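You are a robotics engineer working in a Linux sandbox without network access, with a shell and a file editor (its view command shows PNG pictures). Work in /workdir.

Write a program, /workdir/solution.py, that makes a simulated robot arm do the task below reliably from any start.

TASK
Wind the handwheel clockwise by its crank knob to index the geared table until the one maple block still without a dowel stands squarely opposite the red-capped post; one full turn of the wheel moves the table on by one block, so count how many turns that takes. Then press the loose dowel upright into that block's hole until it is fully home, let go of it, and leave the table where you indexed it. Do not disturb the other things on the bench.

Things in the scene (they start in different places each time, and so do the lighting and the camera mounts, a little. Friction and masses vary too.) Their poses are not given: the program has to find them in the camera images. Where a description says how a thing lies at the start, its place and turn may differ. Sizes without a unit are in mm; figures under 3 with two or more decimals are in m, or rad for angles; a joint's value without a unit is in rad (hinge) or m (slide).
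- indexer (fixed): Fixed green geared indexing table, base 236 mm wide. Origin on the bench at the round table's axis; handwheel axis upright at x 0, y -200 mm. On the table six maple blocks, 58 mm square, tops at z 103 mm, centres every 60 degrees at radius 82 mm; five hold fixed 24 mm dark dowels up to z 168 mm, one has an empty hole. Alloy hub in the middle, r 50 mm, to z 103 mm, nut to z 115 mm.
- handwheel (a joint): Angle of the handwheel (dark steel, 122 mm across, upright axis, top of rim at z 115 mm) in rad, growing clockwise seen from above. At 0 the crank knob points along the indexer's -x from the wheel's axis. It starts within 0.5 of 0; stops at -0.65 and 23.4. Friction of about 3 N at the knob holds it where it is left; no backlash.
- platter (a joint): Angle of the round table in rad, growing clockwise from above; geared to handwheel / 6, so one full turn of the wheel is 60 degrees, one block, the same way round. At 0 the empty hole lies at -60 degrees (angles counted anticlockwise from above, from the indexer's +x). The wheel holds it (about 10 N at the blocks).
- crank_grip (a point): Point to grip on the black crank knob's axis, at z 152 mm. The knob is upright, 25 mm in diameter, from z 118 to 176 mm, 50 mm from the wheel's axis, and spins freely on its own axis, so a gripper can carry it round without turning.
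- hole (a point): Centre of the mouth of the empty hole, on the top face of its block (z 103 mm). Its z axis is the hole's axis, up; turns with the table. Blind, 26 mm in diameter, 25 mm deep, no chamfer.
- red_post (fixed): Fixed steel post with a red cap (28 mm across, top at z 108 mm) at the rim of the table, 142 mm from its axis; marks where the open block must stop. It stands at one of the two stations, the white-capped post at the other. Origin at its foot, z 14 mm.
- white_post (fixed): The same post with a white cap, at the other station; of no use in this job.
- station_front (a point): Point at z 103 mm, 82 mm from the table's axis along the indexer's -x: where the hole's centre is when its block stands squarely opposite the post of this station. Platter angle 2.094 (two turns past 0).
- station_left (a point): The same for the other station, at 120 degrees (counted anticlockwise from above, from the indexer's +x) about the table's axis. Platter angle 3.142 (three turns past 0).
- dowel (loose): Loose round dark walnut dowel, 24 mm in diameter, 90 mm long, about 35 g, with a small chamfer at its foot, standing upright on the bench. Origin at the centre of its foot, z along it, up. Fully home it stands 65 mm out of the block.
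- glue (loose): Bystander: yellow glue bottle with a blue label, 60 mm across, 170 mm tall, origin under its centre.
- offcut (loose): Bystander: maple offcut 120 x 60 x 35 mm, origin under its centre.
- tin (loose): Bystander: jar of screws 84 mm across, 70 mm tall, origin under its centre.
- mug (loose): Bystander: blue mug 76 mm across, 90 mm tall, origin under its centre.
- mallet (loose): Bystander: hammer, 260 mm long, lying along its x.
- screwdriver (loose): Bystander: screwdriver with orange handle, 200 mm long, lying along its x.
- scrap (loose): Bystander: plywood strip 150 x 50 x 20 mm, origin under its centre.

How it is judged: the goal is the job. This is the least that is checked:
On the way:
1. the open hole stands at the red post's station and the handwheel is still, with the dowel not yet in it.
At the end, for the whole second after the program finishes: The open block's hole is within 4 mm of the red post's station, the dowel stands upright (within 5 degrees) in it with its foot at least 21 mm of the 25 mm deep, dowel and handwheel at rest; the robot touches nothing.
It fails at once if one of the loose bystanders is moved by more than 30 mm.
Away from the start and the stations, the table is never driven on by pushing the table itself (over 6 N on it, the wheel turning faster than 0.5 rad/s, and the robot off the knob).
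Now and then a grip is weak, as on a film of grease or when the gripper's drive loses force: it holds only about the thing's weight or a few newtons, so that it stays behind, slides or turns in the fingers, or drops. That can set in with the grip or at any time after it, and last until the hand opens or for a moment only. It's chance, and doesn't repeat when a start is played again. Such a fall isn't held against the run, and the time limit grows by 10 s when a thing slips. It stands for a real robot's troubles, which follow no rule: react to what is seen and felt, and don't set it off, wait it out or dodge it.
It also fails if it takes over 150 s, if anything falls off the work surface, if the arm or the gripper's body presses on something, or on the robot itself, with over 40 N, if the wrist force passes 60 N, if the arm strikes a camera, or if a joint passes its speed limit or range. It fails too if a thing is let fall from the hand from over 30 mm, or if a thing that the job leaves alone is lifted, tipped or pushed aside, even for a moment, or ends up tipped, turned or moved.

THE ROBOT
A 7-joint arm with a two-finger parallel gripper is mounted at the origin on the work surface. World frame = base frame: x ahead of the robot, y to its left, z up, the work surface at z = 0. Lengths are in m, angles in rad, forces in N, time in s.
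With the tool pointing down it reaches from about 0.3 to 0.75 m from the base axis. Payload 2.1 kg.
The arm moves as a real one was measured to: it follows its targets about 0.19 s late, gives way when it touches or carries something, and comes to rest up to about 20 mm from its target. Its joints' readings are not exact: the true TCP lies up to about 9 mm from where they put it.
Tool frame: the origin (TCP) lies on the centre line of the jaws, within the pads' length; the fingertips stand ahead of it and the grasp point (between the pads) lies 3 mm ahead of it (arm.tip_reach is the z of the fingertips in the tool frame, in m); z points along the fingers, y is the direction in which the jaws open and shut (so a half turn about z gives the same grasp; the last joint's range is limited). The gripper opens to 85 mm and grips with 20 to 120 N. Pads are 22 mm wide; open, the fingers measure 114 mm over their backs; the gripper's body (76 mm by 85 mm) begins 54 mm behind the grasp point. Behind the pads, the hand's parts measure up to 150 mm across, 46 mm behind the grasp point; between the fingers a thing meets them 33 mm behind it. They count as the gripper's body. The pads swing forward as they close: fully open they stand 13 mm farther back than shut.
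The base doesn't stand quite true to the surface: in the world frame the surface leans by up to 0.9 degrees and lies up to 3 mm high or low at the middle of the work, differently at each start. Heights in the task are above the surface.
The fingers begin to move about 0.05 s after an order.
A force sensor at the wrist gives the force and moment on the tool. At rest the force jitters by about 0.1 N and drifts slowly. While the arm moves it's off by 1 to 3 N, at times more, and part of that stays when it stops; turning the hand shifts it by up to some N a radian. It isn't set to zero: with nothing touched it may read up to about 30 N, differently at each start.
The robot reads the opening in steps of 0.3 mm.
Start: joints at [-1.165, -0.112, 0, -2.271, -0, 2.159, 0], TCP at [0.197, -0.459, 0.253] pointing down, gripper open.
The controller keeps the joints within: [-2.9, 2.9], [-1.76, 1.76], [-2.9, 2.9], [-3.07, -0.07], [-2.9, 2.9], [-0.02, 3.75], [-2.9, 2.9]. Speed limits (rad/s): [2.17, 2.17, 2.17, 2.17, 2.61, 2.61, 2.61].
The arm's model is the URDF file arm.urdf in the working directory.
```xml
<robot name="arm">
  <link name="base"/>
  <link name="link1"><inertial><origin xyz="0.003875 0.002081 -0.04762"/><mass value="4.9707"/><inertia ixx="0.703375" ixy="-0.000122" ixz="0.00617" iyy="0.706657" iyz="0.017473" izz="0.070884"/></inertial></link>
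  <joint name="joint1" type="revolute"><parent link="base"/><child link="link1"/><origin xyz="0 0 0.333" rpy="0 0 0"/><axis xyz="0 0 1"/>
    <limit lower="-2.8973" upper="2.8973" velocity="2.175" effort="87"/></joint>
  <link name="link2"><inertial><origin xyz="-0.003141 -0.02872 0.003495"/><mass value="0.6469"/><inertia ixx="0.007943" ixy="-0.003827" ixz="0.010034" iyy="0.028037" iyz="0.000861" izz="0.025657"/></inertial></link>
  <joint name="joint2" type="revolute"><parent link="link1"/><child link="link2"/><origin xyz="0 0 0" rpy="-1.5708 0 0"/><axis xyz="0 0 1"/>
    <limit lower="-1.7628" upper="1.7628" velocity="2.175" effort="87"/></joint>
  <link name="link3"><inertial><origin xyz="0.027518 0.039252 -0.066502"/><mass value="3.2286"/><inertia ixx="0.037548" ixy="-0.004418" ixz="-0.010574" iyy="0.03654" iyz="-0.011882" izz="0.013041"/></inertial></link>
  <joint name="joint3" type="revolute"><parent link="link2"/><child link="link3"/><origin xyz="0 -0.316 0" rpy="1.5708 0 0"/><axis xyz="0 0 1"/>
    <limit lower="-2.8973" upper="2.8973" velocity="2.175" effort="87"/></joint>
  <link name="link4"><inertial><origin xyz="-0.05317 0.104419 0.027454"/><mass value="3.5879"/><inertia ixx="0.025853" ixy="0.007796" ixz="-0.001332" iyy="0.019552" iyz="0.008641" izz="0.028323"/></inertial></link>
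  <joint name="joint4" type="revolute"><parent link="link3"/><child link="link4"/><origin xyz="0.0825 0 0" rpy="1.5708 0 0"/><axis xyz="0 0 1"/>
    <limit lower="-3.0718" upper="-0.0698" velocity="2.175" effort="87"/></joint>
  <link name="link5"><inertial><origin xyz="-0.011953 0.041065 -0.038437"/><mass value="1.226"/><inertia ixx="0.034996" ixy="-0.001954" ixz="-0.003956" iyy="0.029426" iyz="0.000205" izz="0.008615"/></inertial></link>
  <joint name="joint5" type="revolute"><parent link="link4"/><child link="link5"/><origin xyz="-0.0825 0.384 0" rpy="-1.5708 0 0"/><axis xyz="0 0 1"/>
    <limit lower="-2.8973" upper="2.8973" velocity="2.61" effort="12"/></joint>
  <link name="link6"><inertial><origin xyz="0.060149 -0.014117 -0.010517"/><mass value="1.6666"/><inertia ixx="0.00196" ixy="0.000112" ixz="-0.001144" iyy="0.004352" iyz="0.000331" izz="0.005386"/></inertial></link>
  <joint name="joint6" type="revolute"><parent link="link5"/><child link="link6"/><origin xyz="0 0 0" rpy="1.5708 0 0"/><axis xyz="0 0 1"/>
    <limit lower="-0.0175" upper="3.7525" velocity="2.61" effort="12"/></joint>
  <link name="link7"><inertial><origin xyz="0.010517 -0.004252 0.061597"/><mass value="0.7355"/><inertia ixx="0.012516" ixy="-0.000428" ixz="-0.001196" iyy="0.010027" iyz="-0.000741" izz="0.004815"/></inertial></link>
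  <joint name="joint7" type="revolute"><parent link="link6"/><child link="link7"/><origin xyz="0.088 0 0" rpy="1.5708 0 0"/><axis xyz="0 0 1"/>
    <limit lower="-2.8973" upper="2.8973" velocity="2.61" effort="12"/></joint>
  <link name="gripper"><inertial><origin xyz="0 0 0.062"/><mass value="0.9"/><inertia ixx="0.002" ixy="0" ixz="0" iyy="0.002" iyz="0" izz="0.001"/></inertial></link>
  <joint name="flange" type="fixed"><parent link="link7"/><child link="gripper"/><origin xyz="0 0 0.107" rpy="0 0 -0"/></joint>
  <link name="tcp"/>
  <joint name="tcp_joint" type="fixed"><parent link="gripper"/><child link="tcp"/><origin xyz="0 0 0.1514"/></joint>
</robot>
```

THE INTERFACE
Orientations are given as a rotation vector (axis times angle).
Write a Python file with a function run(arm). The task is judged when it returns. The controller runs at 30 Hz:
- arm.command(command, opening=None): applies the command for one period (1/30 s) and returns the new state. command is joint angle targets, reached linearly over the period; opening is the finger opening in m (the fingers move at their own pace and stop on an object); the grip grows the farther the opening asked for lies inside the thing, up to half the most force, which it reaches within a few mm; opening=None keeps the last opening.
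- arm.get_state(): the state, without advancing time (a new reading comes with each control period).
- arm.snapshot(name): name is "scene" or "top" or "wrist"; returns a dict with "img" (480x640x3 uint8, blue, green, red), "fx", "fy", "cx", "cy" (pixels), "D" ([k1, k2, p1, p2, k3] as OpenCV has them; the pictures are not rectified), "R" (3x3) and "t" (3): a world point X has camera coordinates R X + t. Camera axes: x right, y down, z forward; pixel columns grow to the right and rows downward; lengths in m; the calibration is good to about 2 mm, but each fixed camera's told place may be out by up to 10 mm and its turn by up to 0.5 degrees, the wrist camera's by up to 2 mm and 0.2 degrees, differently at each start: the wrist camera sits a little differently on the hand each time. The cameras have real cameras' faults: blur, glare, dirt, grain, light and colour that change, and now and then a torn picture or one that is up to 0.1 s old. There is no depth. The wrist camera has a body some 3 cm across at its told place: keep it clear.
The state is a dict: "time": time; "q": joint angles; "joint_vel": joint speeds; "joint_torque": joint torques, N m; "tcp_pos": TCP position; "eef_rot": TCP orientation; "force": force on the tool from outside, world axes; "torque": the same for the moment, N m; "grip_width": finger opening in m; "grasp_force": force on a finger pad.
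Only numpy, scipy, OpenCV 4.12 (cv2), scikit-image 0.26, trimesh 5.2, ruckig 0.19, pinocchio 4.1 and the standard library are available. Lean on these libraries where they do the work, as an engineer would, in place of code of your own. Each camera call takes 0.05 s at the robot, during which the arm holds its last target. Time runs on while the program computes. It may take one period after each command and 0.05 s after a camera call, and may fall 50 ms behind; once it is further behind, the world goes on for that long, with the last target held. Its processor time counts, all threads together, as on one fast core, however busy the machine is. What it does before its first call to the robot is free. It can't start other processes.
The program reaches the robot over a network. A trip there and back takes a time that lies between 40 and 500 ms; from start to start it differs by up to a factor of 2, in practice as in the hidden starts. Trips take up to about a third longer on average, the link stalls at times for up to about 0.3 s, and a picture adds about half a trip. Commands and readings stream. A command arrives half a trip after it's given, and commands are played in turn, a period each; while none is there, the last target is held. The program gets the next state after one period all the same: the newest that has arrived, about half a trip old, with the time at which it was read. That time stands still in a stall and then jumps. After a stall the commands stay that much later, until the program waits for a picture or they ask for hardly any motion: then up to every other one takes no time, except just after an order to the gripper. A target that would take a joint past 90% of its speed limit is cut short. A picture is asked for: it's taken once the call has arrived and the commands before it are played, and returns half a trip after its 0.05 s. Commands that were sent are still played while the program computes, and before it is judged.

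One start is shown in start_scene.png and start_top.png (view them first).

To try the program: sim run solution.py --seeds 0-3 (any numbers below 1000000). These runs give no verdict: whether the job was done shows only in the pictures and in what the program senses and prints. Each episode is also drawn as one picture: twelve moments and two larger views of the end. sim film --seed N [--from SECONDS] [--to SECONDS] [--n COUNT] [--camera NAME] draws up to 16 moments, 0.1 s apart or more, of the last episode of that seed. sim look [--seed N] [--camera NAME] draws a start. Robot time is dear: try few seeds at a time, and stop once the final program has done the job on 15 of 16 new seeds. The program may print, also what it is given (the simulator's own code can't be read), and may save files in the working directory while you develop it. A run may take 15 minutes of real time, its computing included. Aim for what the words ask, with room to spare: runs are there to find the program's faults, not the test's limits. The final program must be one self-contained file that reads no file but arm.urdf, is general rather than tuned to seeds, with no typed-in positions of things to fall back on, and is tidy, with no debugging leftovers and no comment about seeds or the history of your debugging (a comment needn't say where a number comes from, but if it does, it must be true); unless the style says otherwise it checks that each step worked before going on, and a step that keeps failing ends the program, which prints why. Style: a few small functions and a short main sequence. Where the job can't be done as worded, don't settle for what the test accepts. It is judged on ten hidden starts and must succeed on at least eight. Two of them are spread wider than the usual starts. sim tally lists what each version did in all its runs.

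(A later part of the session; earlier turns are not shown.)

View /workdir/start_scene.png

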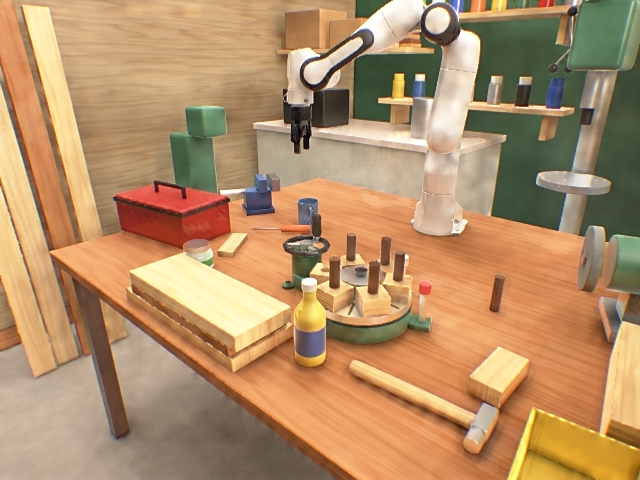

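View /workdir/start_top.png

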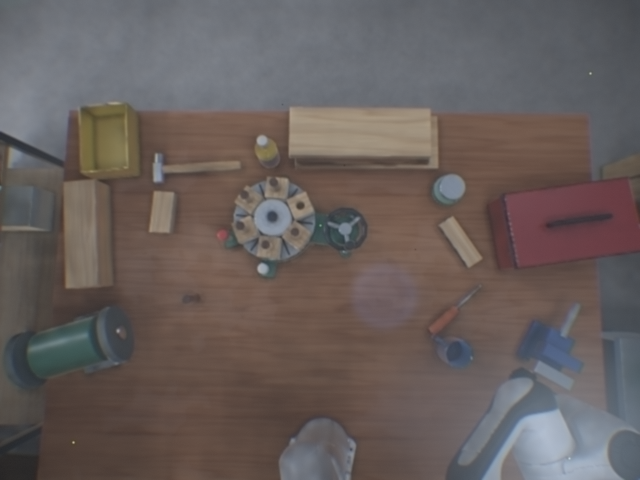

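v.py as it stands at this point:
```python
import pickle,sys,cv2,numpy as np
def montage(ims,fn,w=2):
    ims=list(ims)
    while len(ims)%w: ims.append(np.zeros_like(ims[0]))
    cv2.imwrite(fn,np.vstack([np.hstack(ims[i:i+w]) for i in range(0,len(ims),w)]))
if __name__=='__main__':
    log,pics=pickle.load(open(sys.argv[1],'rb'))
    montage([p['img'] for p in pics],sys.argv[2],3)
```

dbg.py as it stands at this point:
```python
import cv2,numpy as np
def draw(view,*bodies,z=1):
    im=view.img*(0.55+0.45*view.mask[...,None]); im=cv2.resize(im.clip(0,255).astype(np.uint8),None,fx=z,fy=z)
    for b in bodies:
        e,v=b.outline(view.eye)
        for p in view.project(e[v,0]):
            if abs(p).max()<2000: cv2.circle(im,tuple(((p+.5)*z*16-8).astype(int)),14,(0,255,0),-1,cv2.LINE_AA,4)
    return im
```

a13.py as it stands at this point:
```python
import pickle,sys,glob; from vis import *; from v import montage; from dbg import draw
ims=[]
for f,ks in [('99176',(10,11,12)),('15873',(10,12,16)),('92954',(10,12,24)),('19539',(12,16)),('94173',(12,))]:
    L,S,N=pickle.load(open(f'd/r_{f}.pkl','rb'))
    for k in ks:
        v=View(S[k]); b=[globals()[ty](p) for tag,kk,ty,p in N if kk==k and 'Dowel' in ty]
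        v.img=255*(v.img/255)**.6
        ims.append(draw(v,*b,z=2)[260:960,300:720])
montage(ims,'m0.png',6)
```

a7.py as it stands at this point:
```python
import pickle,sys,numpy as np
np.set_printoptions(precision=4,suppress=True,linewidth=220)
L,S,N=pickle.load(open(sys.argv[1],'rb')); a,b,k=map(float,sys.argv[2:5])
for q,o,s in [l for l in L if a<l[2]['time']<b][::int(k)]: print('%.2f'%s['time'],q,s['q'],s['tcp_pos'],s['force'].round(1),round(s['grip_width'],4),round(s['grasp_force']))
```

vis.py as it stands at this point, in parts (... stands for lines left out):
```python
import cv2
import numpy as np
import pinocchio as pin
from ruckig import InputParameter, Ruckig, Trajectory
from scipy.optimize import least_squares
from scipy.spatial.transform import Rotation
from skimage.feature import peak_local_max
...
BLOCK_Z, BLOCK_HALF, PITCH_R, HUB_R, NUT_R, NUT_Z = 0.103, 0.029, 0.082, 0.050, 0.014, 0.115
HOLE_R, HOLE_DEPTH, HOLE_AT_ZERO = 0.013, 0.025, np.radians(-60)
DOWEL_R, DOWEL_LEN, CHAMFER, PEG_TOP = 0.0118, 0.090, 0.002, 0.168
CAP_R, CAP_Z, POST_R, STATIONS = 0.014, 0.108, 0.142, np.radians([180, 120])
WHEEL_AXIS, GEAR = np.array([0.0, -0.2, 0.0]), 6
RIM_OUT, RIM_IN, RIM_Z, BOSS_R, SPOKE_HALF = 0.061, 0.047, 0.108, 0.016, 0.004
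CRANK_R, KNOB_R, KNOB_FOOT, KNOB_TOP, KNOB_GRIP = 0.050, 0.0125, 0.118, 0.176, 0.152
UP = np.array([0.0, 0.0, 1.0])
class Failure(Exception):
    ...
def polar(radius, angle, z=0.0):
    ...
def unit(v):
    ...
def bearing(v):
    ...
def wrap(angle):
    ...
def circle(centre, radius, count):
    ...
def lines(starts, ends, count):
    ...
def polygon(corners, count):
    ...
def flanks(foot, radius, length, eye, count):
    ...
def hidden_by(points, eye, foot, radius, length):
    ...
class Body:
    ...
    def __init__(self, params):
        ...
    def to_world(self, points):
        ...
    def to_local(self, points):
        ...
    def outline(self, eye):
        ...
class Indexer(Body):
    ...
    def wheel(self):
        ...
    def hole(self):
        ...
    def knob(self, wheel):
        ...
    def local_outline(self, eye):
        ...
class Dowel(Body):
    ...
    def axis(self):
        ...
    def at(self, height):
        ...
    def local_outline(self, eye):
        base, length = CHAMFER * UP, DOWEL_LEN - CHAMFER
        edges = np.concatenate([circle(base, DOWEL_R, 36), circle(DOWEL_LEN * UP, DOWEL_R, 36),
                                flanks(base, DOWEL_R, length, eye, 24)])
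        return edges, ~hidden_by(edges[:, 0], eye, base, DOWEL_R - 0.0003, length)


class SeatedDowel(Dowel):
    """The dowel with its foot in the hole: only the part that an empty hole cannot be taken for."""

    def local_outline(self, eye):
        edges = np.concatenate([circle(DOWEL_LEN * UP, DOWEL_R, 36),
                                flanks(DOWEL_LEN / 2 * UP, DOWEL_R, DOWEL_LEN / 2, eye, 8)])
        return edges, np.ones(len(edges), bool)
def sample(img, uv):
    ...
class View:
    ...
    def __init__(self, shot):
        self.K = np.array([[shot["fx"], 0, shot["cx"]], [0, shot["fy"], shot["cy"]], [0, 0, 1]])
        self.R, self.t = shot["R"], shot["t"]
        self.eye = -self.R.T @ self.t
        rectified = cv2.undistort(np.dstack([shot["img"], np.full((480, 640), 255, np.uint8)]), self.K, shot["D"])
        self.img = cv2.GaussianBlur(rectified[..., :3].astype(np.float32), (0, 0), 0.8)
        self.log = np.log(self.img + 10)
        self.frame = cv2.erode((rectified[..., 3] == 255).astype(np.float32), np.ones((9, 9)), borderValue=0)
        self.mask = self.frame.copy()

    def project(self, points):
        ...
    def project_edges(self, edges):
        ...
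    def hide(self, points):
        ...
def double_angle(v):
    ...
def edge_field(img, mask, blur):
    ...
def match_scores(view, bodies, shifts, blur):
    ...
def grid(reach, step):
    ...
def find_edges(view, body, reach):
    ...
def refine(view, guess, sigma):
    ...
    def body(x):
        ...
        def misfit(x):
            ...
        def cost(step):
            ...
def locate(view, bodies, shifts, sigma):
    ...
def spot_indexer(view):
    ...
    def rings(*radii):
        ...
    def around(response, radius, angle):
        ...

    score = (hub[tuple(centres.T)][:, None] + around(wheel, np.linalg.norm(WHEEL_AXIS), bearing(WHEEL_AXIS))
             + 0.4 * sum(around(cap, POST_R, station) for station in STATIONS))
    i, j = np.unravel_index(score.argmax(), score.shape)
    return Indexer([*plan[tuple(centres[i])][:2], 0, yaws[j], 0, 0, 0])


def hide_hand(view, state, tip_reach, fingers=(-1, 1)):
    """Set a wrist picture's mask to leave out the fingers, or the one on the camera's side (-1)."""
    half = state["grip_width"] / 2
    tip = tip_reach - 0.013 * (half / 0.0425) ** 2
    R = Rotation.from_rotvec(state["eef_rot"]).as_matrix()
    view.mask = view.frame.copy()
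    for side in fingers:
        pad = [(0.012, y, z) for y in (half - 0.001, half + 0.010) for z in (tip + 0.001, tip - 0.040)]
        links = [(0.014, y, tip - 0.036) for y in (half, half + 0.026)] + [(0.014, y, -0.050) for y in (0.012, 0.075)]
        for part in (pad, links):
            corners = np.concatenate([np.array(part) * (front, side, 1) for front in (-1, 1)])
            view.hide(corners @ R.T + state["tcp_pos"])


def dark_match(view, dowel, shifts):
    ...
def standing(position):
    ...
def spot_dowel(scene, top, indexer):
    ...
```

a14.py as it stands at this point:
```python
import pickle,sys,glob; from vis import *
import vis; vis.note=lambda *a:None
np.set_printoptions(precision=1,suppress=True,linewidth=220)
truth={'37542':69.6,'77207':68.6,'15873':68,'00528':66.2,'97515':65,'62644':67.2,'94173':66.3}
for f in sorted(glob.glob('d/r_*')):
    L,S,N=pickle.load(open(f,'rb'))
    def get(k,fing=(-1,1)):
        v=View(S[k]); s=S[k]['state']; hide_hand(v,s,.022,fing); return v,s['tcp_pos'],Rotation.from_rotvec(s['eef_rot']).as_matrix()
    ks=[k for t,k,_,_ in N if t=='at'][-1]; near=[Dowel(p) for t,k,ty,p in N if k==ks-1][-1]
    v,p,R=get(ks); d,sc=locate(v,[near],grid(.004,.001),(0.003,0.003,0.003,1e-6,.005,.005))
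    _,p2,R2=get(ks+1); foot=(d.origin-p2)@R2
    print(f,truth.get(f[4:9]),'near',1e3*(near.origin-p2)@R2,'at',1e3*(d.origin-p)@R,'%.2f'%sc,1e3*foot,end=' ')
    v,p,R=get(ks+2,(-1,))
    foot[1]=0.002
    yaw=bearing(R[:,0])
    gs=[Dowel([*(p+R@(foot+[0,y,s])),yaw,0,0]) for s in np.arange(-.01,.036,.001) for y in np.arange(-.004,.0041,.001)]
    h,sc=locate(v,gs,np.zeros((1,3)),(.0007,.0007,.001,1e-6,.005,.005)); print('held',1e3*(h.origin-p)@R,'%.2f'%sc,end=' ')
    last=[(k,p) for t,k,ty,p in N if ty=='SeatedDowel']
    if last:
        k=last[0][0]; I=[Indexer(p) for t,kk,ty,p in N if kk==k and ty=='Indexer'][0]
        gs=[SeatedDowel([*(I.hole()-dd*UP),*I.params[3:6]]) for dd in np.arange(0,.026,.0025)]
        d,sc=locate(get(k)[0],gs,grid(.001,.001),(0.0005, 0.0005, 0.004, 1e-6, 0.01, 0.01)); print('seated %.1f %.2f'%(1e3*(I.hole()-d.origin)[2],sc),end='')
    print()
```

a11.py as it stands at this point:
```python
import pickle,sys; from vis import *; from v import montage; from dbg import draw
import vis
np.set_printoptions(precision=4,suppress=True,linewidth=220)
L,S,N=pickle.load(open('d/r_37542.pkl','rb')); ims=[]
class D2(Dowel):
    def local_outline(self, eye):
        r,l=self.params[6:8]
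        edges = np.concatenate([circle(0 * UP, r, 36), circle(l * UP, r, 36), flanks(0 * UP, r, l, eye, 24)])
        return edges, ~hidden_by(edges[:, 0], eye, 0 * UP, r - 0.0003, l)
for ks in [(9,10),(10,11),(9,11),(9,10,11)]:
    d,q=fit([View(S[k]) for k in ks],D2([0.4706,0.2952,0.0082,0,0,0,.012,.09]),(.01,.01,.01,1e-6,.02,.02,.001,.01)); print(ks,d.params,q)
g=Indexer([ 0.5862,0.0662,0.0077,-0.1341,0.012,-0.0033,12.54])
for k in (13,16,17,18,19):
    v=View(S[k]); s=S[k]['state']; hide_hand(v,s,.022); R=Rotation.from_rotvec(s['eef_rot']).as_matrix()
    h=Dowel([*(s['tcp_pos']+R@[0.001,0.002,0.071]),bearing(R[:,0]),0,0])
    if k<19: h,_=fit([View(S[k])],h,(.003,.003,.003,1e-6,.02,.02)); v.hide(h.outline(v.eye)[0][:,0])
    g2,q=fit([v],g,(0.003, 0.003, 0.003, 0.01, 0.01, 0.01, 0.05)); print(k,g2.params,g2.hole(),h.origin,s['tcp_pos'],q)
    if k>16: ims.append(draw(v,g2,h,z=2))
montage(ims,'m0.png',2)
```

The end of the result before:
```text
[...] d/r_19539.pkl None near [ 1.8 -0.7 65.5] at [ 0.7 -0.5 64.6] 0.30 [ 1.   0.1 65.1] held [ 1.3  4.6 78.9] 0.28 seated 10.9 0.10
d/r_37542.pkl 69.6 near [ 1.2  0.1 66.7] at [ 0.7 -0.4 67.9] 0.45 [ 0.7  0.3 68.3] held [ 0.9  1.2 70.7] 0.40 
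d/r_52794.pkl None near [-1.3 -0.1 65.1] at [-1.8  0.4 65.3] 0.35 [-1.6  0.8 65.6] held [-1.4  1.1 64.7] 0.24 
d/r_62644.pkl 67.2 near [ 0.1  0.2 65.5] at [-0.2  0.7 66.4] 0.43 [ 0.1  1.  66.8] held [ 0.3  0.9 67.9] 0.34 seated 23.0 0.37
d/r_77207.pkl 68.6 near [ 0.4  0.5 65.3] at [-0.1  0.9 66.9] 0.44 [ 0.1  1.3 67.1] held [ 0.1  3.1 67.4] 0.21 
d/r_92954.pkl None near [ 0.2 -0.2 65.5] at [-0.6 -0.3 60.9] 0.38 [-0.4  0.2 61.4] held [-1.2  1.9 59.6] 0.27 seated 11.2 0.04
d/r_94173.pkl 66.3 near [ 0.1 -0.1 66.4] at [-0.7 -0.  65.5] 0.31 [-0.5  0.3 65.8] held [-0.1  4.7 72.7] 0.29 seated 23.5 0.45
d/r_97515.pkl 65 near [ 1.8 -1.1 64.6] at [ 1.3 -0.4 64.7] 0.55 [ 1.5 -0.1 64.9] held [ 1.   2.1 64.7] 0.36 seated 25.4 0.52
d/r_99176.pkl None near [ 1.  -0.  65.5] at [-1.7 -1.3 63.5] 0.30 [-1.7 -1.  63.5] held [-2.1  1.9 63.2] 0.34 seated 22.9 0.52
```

```bash
cd /workdir; cat > a13.py <<'E'
import pickle,sys,glob; from vis import *; from v import montage; from dbg import draw
ims=[]
for f,ks in [('19539',(10,11,12,13,14,15)),('94173',(10,11,12,14)),('92954',(11,12))]:
    L,S,N=pickle.load(open(f'd/r_{f}.pkl','rb'))
    for k in ks:
        v=View(S[k]); v.img=255*(v.img/255)**.6
        im=draw(v,z=2)[260:960,300:720].copy(); im[::50,::3]=(0,255,0); ims.append(im)
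montage(ims,'m0.png',6)
E
python a13.py;  python a7.py d/r_19539.pkl 39.5 47 9 | cut -c1-6,122-
```

View /workdir/m0.png

```text
39.52  [0.5958 0.2465 0.0726] [ 2.7 -9.   1.3] 0.0226 59
40.33  [0.5958 0.2466 0.0726] [ 2.7 -9.1  0.8] 0.0226 59
40.64  [0.5958 0.2465 0.0725] [ 2.6 -9.   0.8] 0.0226 59
40.87  [0.5947 0.2461 0.0733] [ 2.7 -9.2 -0.8] 0.0226 59
41.22  [0.5981 0.247  0.1238] [ 3.1 -9.7  1.2] 0.0226 59
41.54  [0.5964 0.2463 0.2054] [ 1.7 -9.   2. ] 0.0226 59
41.83  [0.5945 0.2454 0.2226] [ 2.9 -9.2  0.5] 0.0226 59
42.02  [0.5942 0.2448 0.2199] [ 2.6 -9.1  0.4] 0.0226 59
42.34  [0.588  0.2354 0.2142] [ 3.  -8.9  0.7] 0.0226 59
42.73  [0.5694 0.2172 0.2168] [ 2.6 -7.   1.6] 0.0226 59
43.05  [0.5488 0.1963 0.2166] [ 2.1 -8.5  1.3] 0.0226 59
43.33  [0.5288 0.1778 0.2175] [ 2.7 -9.5  1. ] 0.0226 59
43.64  [0.507  0.1576 0.2179] [ 3.2 -9.6 -1.8] 0.0226 59
43.93  [0.4864 0.1384 0.2182] [ 2.9 -9.7 -0.2] 0.0226 59
44.23  [0.4651 0.1187 0.2185] [  2.2 -10.1  -1.2] 0.0226 59
44.44  [0.4501 0.1054 0.2186] [ 1.7 -8.9  1.4] 0.0226 59
44.83  [0.4225 0.0809 0.2189] [ 2.3 -8.6 -0.5] 0.0226 59
45.14  [0.4098 0.0719 0.2208] [ 1.1 -9.1  0.5] 0.0226 59
45.40  [0.4154 0.0719 0.2214] [ 0.7 -8.5  0.5] 0.0226 59
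45.71  [0.4589 0.0668 0.2256] [  2.3 -10.9   0.8] 0.0226 59
46.98  [0.4962 0.0645 0.2166] [ 1.8 -9.1  0.4] 0.0226 59
```

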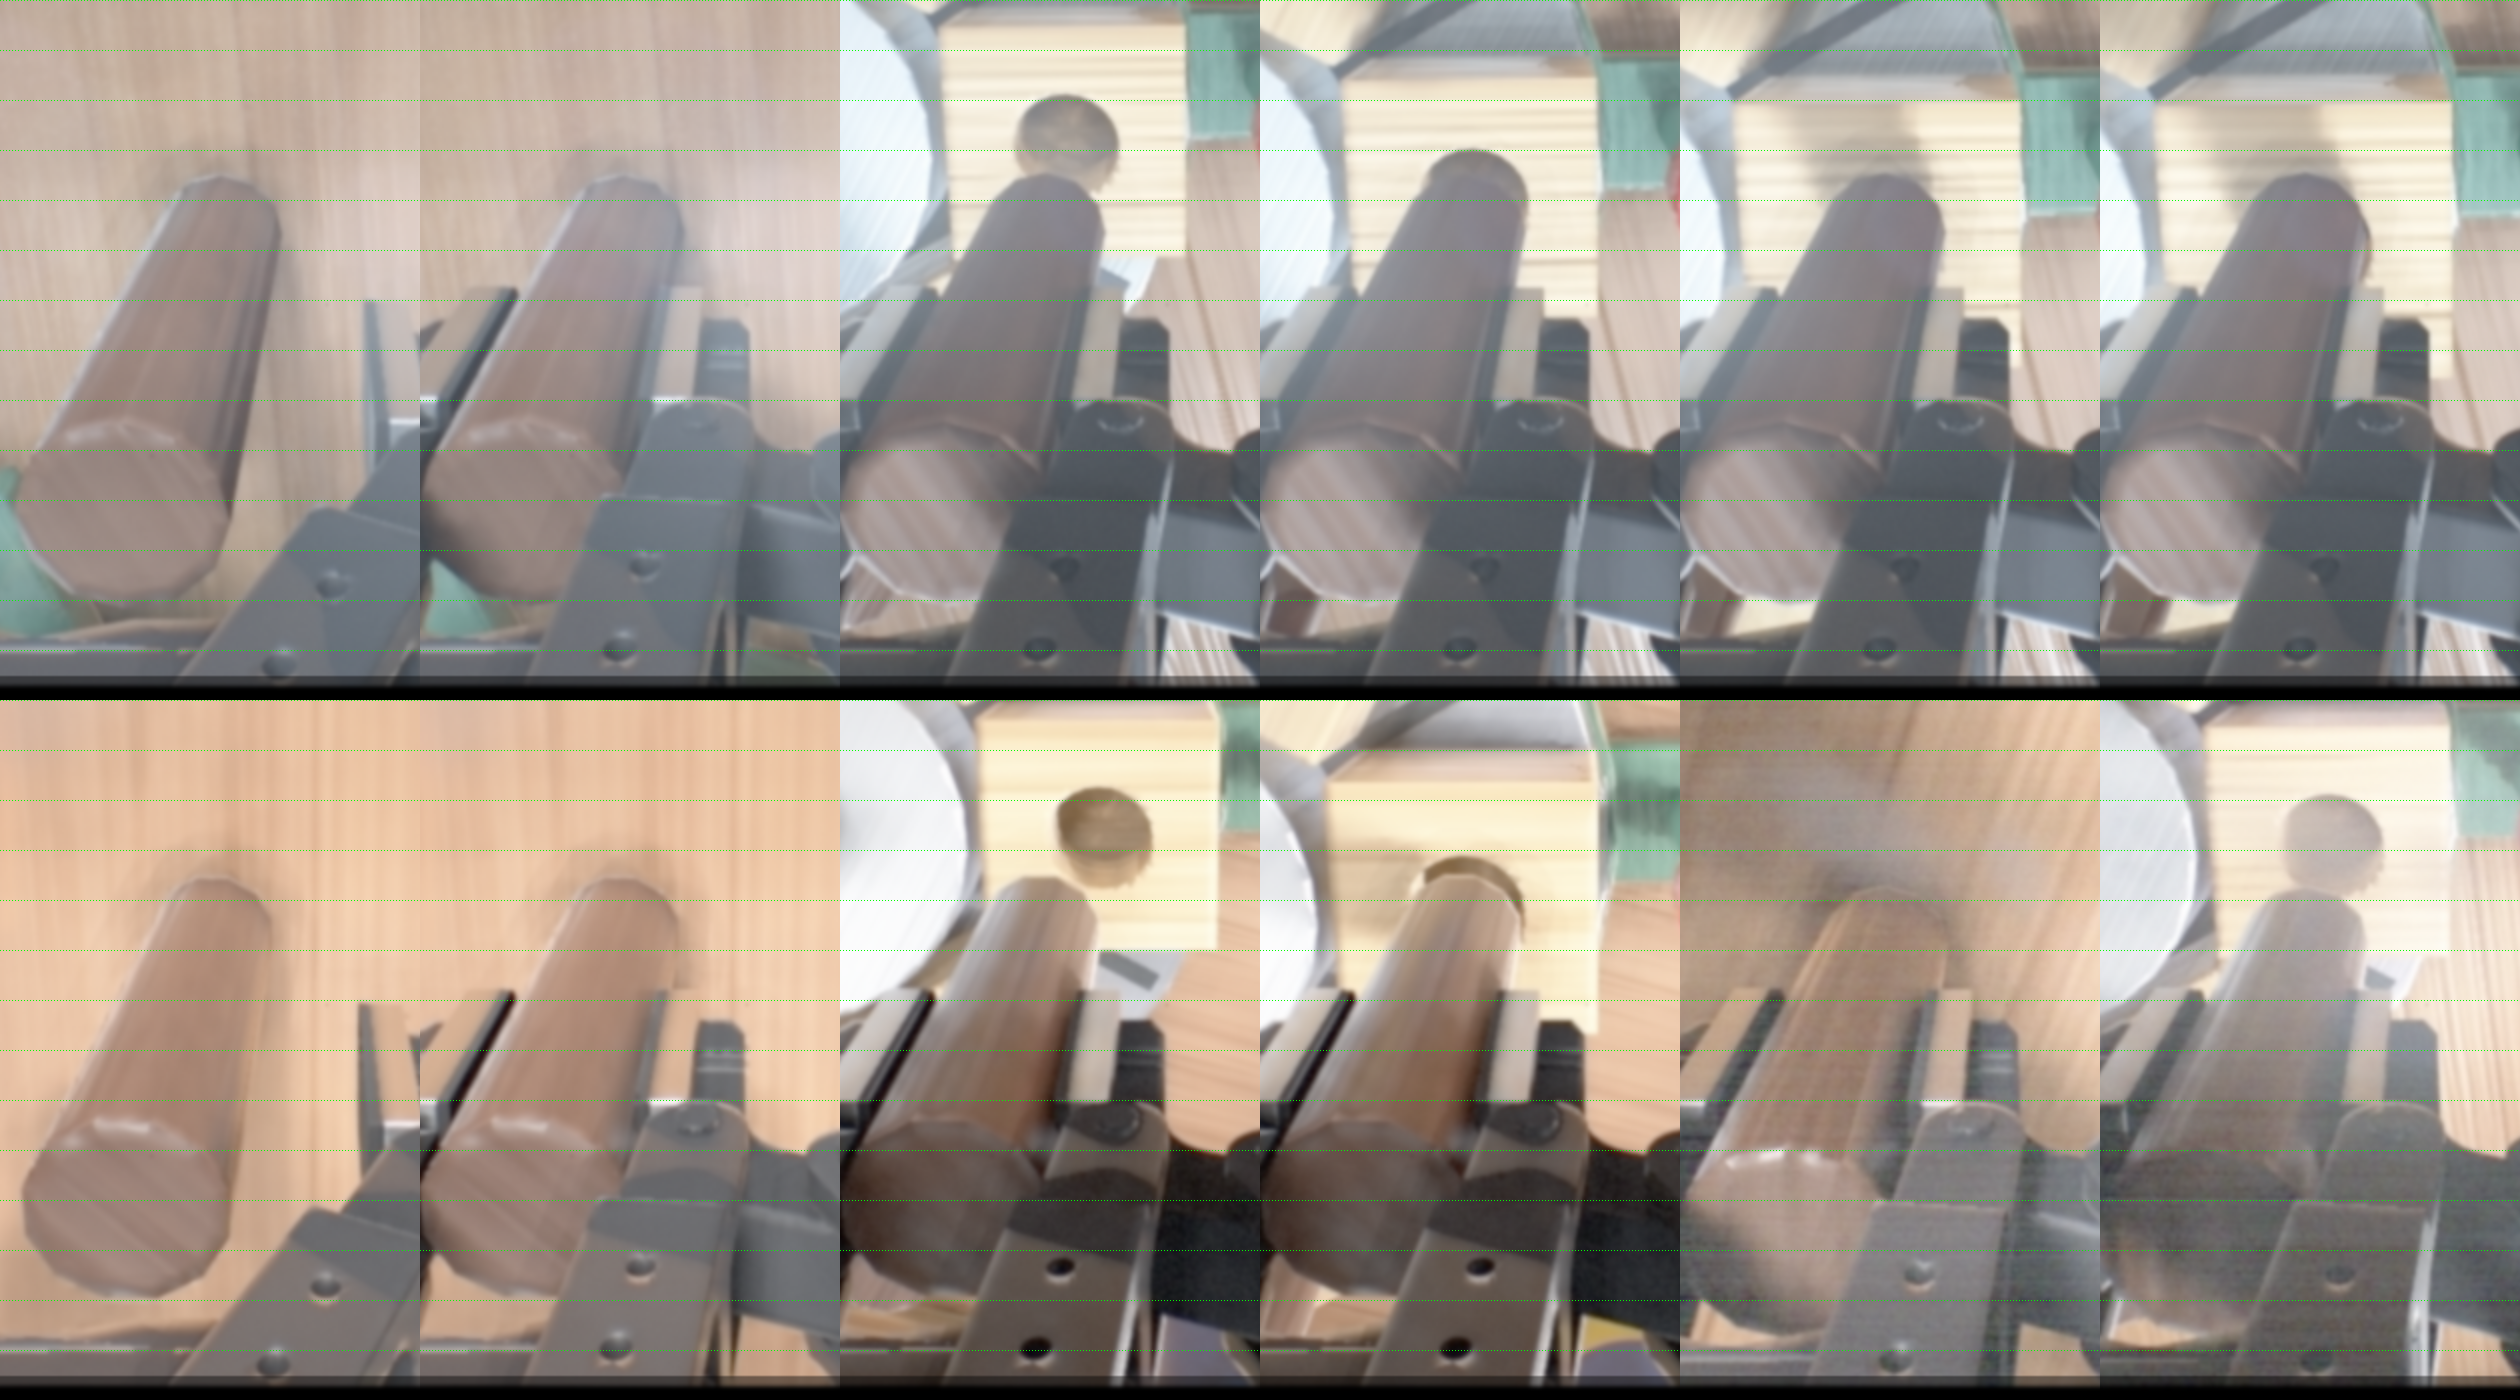

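```bash
cd /workdir; python - <<'E'
s=open('vis.py').read()
s=s.replace('''class SeatedDowel''','''class HeldDowel(Dowel):
    """The dowel in the hand: only its foot, which stands clear of the fingers."""

    def local_outline(self, eye):
        edges = np.concatenate([circle(CHAMFER * UP, DOWEL_R, 72), flanks(CHAMFER * UP, DOWEL_R, 0.02, eye, 4)])
        return edges, ~hidden_by(edges[:, 0], eye, CHAMFER * UP, DOWEL_R - 0.0003, DOWEL_LEN)


class SeatedDowel''')
s=s.replace('''def hide_hand(view, state, tip_reach, fingers=(-1, 1)):
    """Set a wrist picture's mask to leave out the fingers, or the one on the camera's side (-1)."""''','''def hide_hand(view, state, tip_reach):
    """Mask the fingers in a wrist picture."""''').replace('''    view.mask = view.frame.copy()
    for side in fingers:''','''    for side in (-1, 1):''').replace('''        self.mask = self.frame.copy()
''','').replace('self.frame = cv2','self.mask = cv2')
open('vis.py','w').write(s)
s=open('a14.py').read()
s=s.replace("hide_hand(v,s,.022,fing)","hide_hand(v,s,.022)").replace("gs=[Dowel([*(p+R@","gs=[HeldDowel([*(p+R@")
open('a14.py','w').write(s)
E
python a14.py
```

```text
d/r_00528.pkl 66.2 near [-1.2 -0.3 66.3] at [-2.7 -1.2 64.3] 0.47 [-2.6 -0.8 64.5] held [-2.4  1.7 65.6] 0.63 seated 23.2 0.50
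d/r_15873.pkl 68 near [ 0.1 -0.3 66.6] at [-0.5 -0.2 67.5] 0.34 [-0.5  0.1 67.6] held [ 0.2  1.6 67.6] 0.42 seated 24.0 0.39
d/r_19539.pkl None near [ 1.8 -0.7 65.5] at [ 0.7 -0.5 64.6] 0.30 [ 1.   0.1 65.1] held [ 0.4  3.3 76.2] 0.64 seated 10.9 0.10
d/r_37542.pkl 69.6 near [ 1.2  0.1 66.7] at [ 0.7 -0.4 67.9] 0.45 [ 0.7  0.3 68.3] held [ 0.8  1.2 70.5] 0.68 
d/r_52794.pkl None near [-1.3 -0.1 65.1] at [-1.8  0.4 65.3] 0.35 [-1.6  0.8 65.6] held [-1.3  1.7 65.2] 0.44 
d/r_62644.pkl 67.2 near [ 0.1  0.2 65.5] at [-0.2  0.7 66.4] 0.43 [ 0.1  1.  66.8] held [ 0.1  0.9 67.1] 0.61 seated 23.0 0.37
d/r_77207.pkl 68.6 near [ 0.4  0.5 65.3] at [-0.1  0.9 66.9] 0.44 [ 0.1  1.3 67.1] held [ 0.1  3.  67.3] 0.40 
d/r_92954.pkl None near [ 0.2 -0.2 65.5] at [-0.6 -0.3 60.9] 0.38 [-0.4  0.2 61.4] held [-0.5  2.  62.7] 0.55 seated 11.2 0.04
d/r_94173.pkl 66.3 near [ 0.1 -0.1 66.4] at [-0.7 -0.  65.5] 0.31 [-0.5  0.3 65.8] held [-0.5  4.5 71.4] 0.58 seated 23.5 0.45
d/r_97515.pkl 65 near [ 1.8 -1.1 64.6] at [ 1.3 -0.4 64.7] 0.55 [ 1.5 -0.1 64.9] held [ 1.4  2.3 66.1] 0.74 seated 25.4 0.52
d/r_99176.pkl None near [ 1.  -0.  65.5] at [-1.7 -1.3 63.5] 0.30 [-1.7 -1.  63.5] held [-1.6  1.9 64.7] 0.59 seated 22.9 0.52
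```

```bash
cd /workdir; cat > a15.py <<'E'
import pickle,sys,glob; from vis import *
np.set_printoptions(precision=1,suppress=True,linewidth=220)
for f in ['19539','94173','99176','92954']:
    L,S,N=pickle.load(open(f'd/r_{f}.pkl','rb'))
    for k,c in enumerate(S):
        if c['name']!='wrist' or k>17: continue
        s=c['state']; R=Rotation.from_rotvec(s['eef_rot']).as_matrix()
        nxt=[l[2] for l in L if l[2]['time']>s['time']+.15][:1]
        print(f,k,'%.2f'%s['time'],1e3*(R.T@(-c['R'].T@c['t']-s['tcp_pos'])-[-.0706,-.0214,-.1201]),'%.3f'%abs(s['joint_vel']).max(), [1e3*(n['tcp_pos']-s['tcp_pos']) for n in nxt])
E
python a15.py;  python a7.py d/r_19539.pkl 45 48.6 3 | cut -c1-6,122-
```

```text
19539 2 5.37 [-0.1  0.   0.1] 0.002 [array([-0., -0.,  0.])]
19539 3 8.96 [-0.1 -0.   0. ] 0.003 [array([-0., -0., -0.])]
19539 4 12.12 [-0.1 -0.   0. ] 0.002 [array([-0., -0., -0.])]
19539 5 13.46 [-0.1  0.   0. ] 0.003 [array([-0., -0., -0.])]
19539 6 23.47 [-0. -0.  0.] 0.003 [array([-0.,  0., -0.])]
19539 7 29.36 [-0.1  0.1  0. ] 0.003 [array([-0., -0., -0.])]
19539 8 33.74 [-0.1  0.1  0.2] 0.003 [array([-0.,  0., -0.])]
19539 9 36.00 [-0.1  0.   0. ] 0.002 [array([-0.,  0., -0.])]
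19539 10 38.88 [-0.1  0.   0. ] 0.003 [array([0., 0., 0.])]
19539 11 40.19 [-0.1  0.   0. ] 0.002 [array([ 0., -0.,  0.])]
19539 12 46.39 [-0.2 -0.3  0.7] 0.004 [array([-0.,  0.,  0.])]
19539 13 48.53 [-0.1 -0.   0. ] 0.003 [array([ 0., -0.,  0.])]
19539 14 51.02 [-0.1 -0.   0. ] 0.005 [array([-0., -0., -0.])]
19539 15 53.42 [-0.1  0.   0. ] 0.003 [array([ 0., -0., -0.])]
19539 16 56.64 [-0.   0.1  0.1] 0.002 []
94173 2 5.92 [-0.1 -0.   0.4] 0.003 [array([ 0., -0., -0.])]
94173 3 9.87 [-0.  -0.1  0. ] 0.003 [array([0., 0., 0.])]
94173 4 13.31 [-0. -0.  0.] 0.001 [array([0., 0., 0.])]
94173 5 15.06 [-0.1 -0.   0. ] 0.002 [array([ 0., -0.,  0.])]
94173 6 29.62 [-0.1 -0.   0. ] 0.002 [array([-0., -0., -0.])]
94173 7 35.90 [-0.1  0.1  0. ] 0.002 [array([ 0., -0.,  0.])]
94173 8 40.05 [-0.   0.1  0.4] 0.001 [array([-0., -0., -0.])]
94173 9 42.58 [-0. -0.  0.] 0.002 [array([-0.,  0., -0.])]
94173 10 45.70 [-0.1 -0.   0. ] 0.002 [array([ 0., -0.,  0.])]
94173 11 47.33 [-0.1  0.   0.1] 0.004 [array([-0.,  0., -0.])]
94173 12 52.92 [-0.2  0.1  0.4] 0.003 [array([-0., -0., -0.])]
94173 13 55.54 [-0.1 -0.   0. ] 0.003 [array([-0., -0., -0.])]
94173 14 57.40 [-0.1 -0.   0. ] 0.003 [array([ 0., -0.,  0.])]
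94173 15 60.07 [-0.1 -0.   0. ] 0.003 [array([-0.,  0., -0.])]
94173 16 62.73 [-0.1  0.   0. ] 0.002 [array([-0., -0.,  0.])]
94173 17 66.26 [-0. -0.  0.] 0.002 []
99176 2 6.03 [-0.1  0.   0.2] 0.002 [array([ 0., -0., -0.])]
99176 3 9.91 [-0.  -0.1  0. ] 0.004 [array([-0.,  0., -0.])]
99176 4 13.36 [-0.  0.  0.] 0.001 [array([0., 0., 0.])]
99176 5 14.88 [-0. -0.  0.] 0.002 [array([-0.,  0., -0.])]
99176 6 25.32 [-0.1 -0.   0. ] 0.002 [array([-0., -0., -0.])]
99176 7 31.73 [-0.1 -0.   0. ] 0.004 [array([0., 0., 0.])]
99176 8 36.55 [0.  0.1 0.7] 0.002 [array([-0., -0., -0.])]
99176 9 39.24 [-0.   0.   0.1] 0.003 [array([ 0., -0.,  0.])]
99176 10 42.46 [-0.  -0.   0.1] 0.001 [array([ 0., -0.,  0.])]
99176 11 44.15 [-0.1 -0.   0. ] 0.002 [array([ 0., -0.,  0.])]
99176 12 50.77 [-0.1 -0.1  0.1] 0.003 [array([-0., -0., -0.])]
99176 13 53.51 [-0.  -0.   0.1] 0.002 [array([-0., -0., -0.])]
99176 14 56.33 [-0. -0.  0.] 0.002 [array([0., 0., 0.])]
99176 15 58.99 [-0.2 -0.2 -1.7] 0.003 [array([-0.,  0., -0.])]
99176 16 62.37 [-0.   0.1  0.2] 0.002 []
92954 2 5.69 [-0.1 -0.   0.1] 0.002 [array([-0., -0., -0.])]
92954 3 9.56 [-0.  -0.1  0. ] 0.002 [array([-0., -0.,  0.])]
92954 4 12.83 [-0.1  0.   0. ] 0.003 [array([ 0., -0., -0.])]
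92954 5 14.20 [-0.1  0.   0. ] 0.002 [array([-0.,  0., -0.])]
92954 6 24.29 [-0.  0.  0.] 0.002 [array([0., 0., 0.])]
92954 7 30.34 [-0.1  0.1  0.1] 0.002 [array([-0., -0., -0.])]
92954 8 34.13 [-0.   0.1  0.4] 0.002 [array([0., 0., 0.])]
92954 9 36.40 [-0. -0.  0.] 0.003 [array([ 0., -0.,  0.])]
92954 10 39.32 [-0.  -0.   0.1] 0.003 [array([-0., -0., -0.])]
92954 11 40.75 [-0.  -0.   0.1] 0.002 [array([-0., -0., -0.])]
92954 12 47.76 [-0.1 -0.1  0.2] 0.002 [array([-0.,  0., -0.])]
92954 13 50.21 [-0.  -0.   0.1] 0.003 [array([-0., -0., -0.])]
92954 14 52.82 [-0.1 -0.   0. ] 0.003 [array([-0.,  0., -0.])]
92954 15 55.25 [-0.  0.  0.] 0.002 [array([ 0., -0., -0.])]
92954 16 58.57 [-0.1 -0.   0. ] 0.002 [array([-0., -0., -0.])]
92954 17 61.09 [-0. -0.  0.] 0.002 [array([ 0., -0.,  0.])]
45.02  [0.4119 0.0728 0.2201] [ 1.  -8.8  0.2] 0.0226 59
45.14  [0.4098 0.0719 0.2208] [ 1.1 -9.1  0.5] 0.0226 59
45.24  [0.4098 0.0719 0.2208] [ 1.8 -9.1  0.4] 0.0226 59
45.34  [0.4122 0.072  0.221 ] [ 1.1 -8.2  0.1] 0.0226 59
45.40  [0.4154 0.0719 0.2214] [ 0.7 -8.5  0.5] 0.0226 59
45.50  [0.4248 0.0707 0.2229] [  0.5 -10.2  -0.3] 0.0226 59
45.64  [0.447  0.0681 0.2254] [  2.2 -10.6   1.2] 0.0226 59
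45.71  [0.4589 0.0668 0.2256] [  2.3 -10.9   0.8] 0.0226 59
45.83  [0.4776 0.065  0.2236] [ 2.6 -8.8  1.2] 0.0226 59
46.88  [0.4962 0.0645 0.2166] [ 1.7 -9.1  0.4] 0.0226 59
46.98  [0.4962 0.0645 0.2166] [ 1.8 -9.1  0.4] 0.0226 59
47.08  [0.4962 0.0646 0.2166] [ 1.8 -9.1  0.4] 0.0226 59
47.17  [0.4962 0.0645 0.2166] [ 1.8 -9.1  0.4] 0.0226 59
47.27  [0.4962 0.0645 0.2166] [ 1.8 -9.   0.4] 0.0226 59
47.38  [0.4962 0.0646 0.2166] [ 1.8 -9.1  0.4] 0.0226 59
47.49  [0.4962 0.0643 0.2165] [ 2.2 -9.2  0.6] 0.0226 59
47.54  [0.4961 0.0639 0.2162] [ 2.2 -9.   0.5] 0.0226 59
47.63  [0.4955 0.0627 0.2146] [ 2.6 -8.4  0.6] 0.0226 59
47.77  [0.4939 0.0604 0.2102] [ 1.7 -9.1  0.4] 0.0226 59
47.86  [0.4932 0.0595 0.2073] [ 1.7 -9.4  0.9] 0.0226 59
47.98  [0.4928 0.0589 0.2045] [ 1.6 -9.1  0.3] 0.0226 59
48.08  [0.4928 0.0587 0.2037] [ 1.9 -8.8  0.4] 0.0226 59
```

```bash
cd /workdir; cat >> a14.py <<'E'
from v import montage; from dbg import draw
ims=[]
for f in ['19539','94173','92954']:
    L,S,N=pickle.load(open(f'd/r_{f}.pkl','rb'))
    near=[Dowel(p) for t,k,ty,p in N if k==9][-1]
    v,p,R=get(10); d,sc=locate(v,[near],grid(.004,.001),(0.003,0.003,0.003,1e-6,.005,.005))
    d2,sc=locate(v,[near],grid(.004,.001),(0.003,0.003,0.003,1e-6,.03,.03)); print(1e3*(d2.origin-p)@R,1e3*d2.axis@R,1e3*UP@R,sc)
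    v.img=255*(v.img/255)**.6
    ims+=[draw(v,x,z=3)[580:1440,400:1000] for x in (d,d2)]
montage(ims,'m0.png',3)
E
python a14.py | tail -3
```

View /workdir/m0.png

```text
[-1.6 -1.  65.4] [  14.5   26.9 -999.5] [   -1.6     2.5 -1000. ] 0.3069939638240719
[-0.7 -0.1 65.6] [   0.7   16.8 -999.9] [    2.5    -0.3 -1000. ] 0.3067115662437859
[-0.7 -0.3 61. ] [   6.9   12.3 -999.9] [   -4.3     3.3 -1000. ] 0.3787953724289745
```

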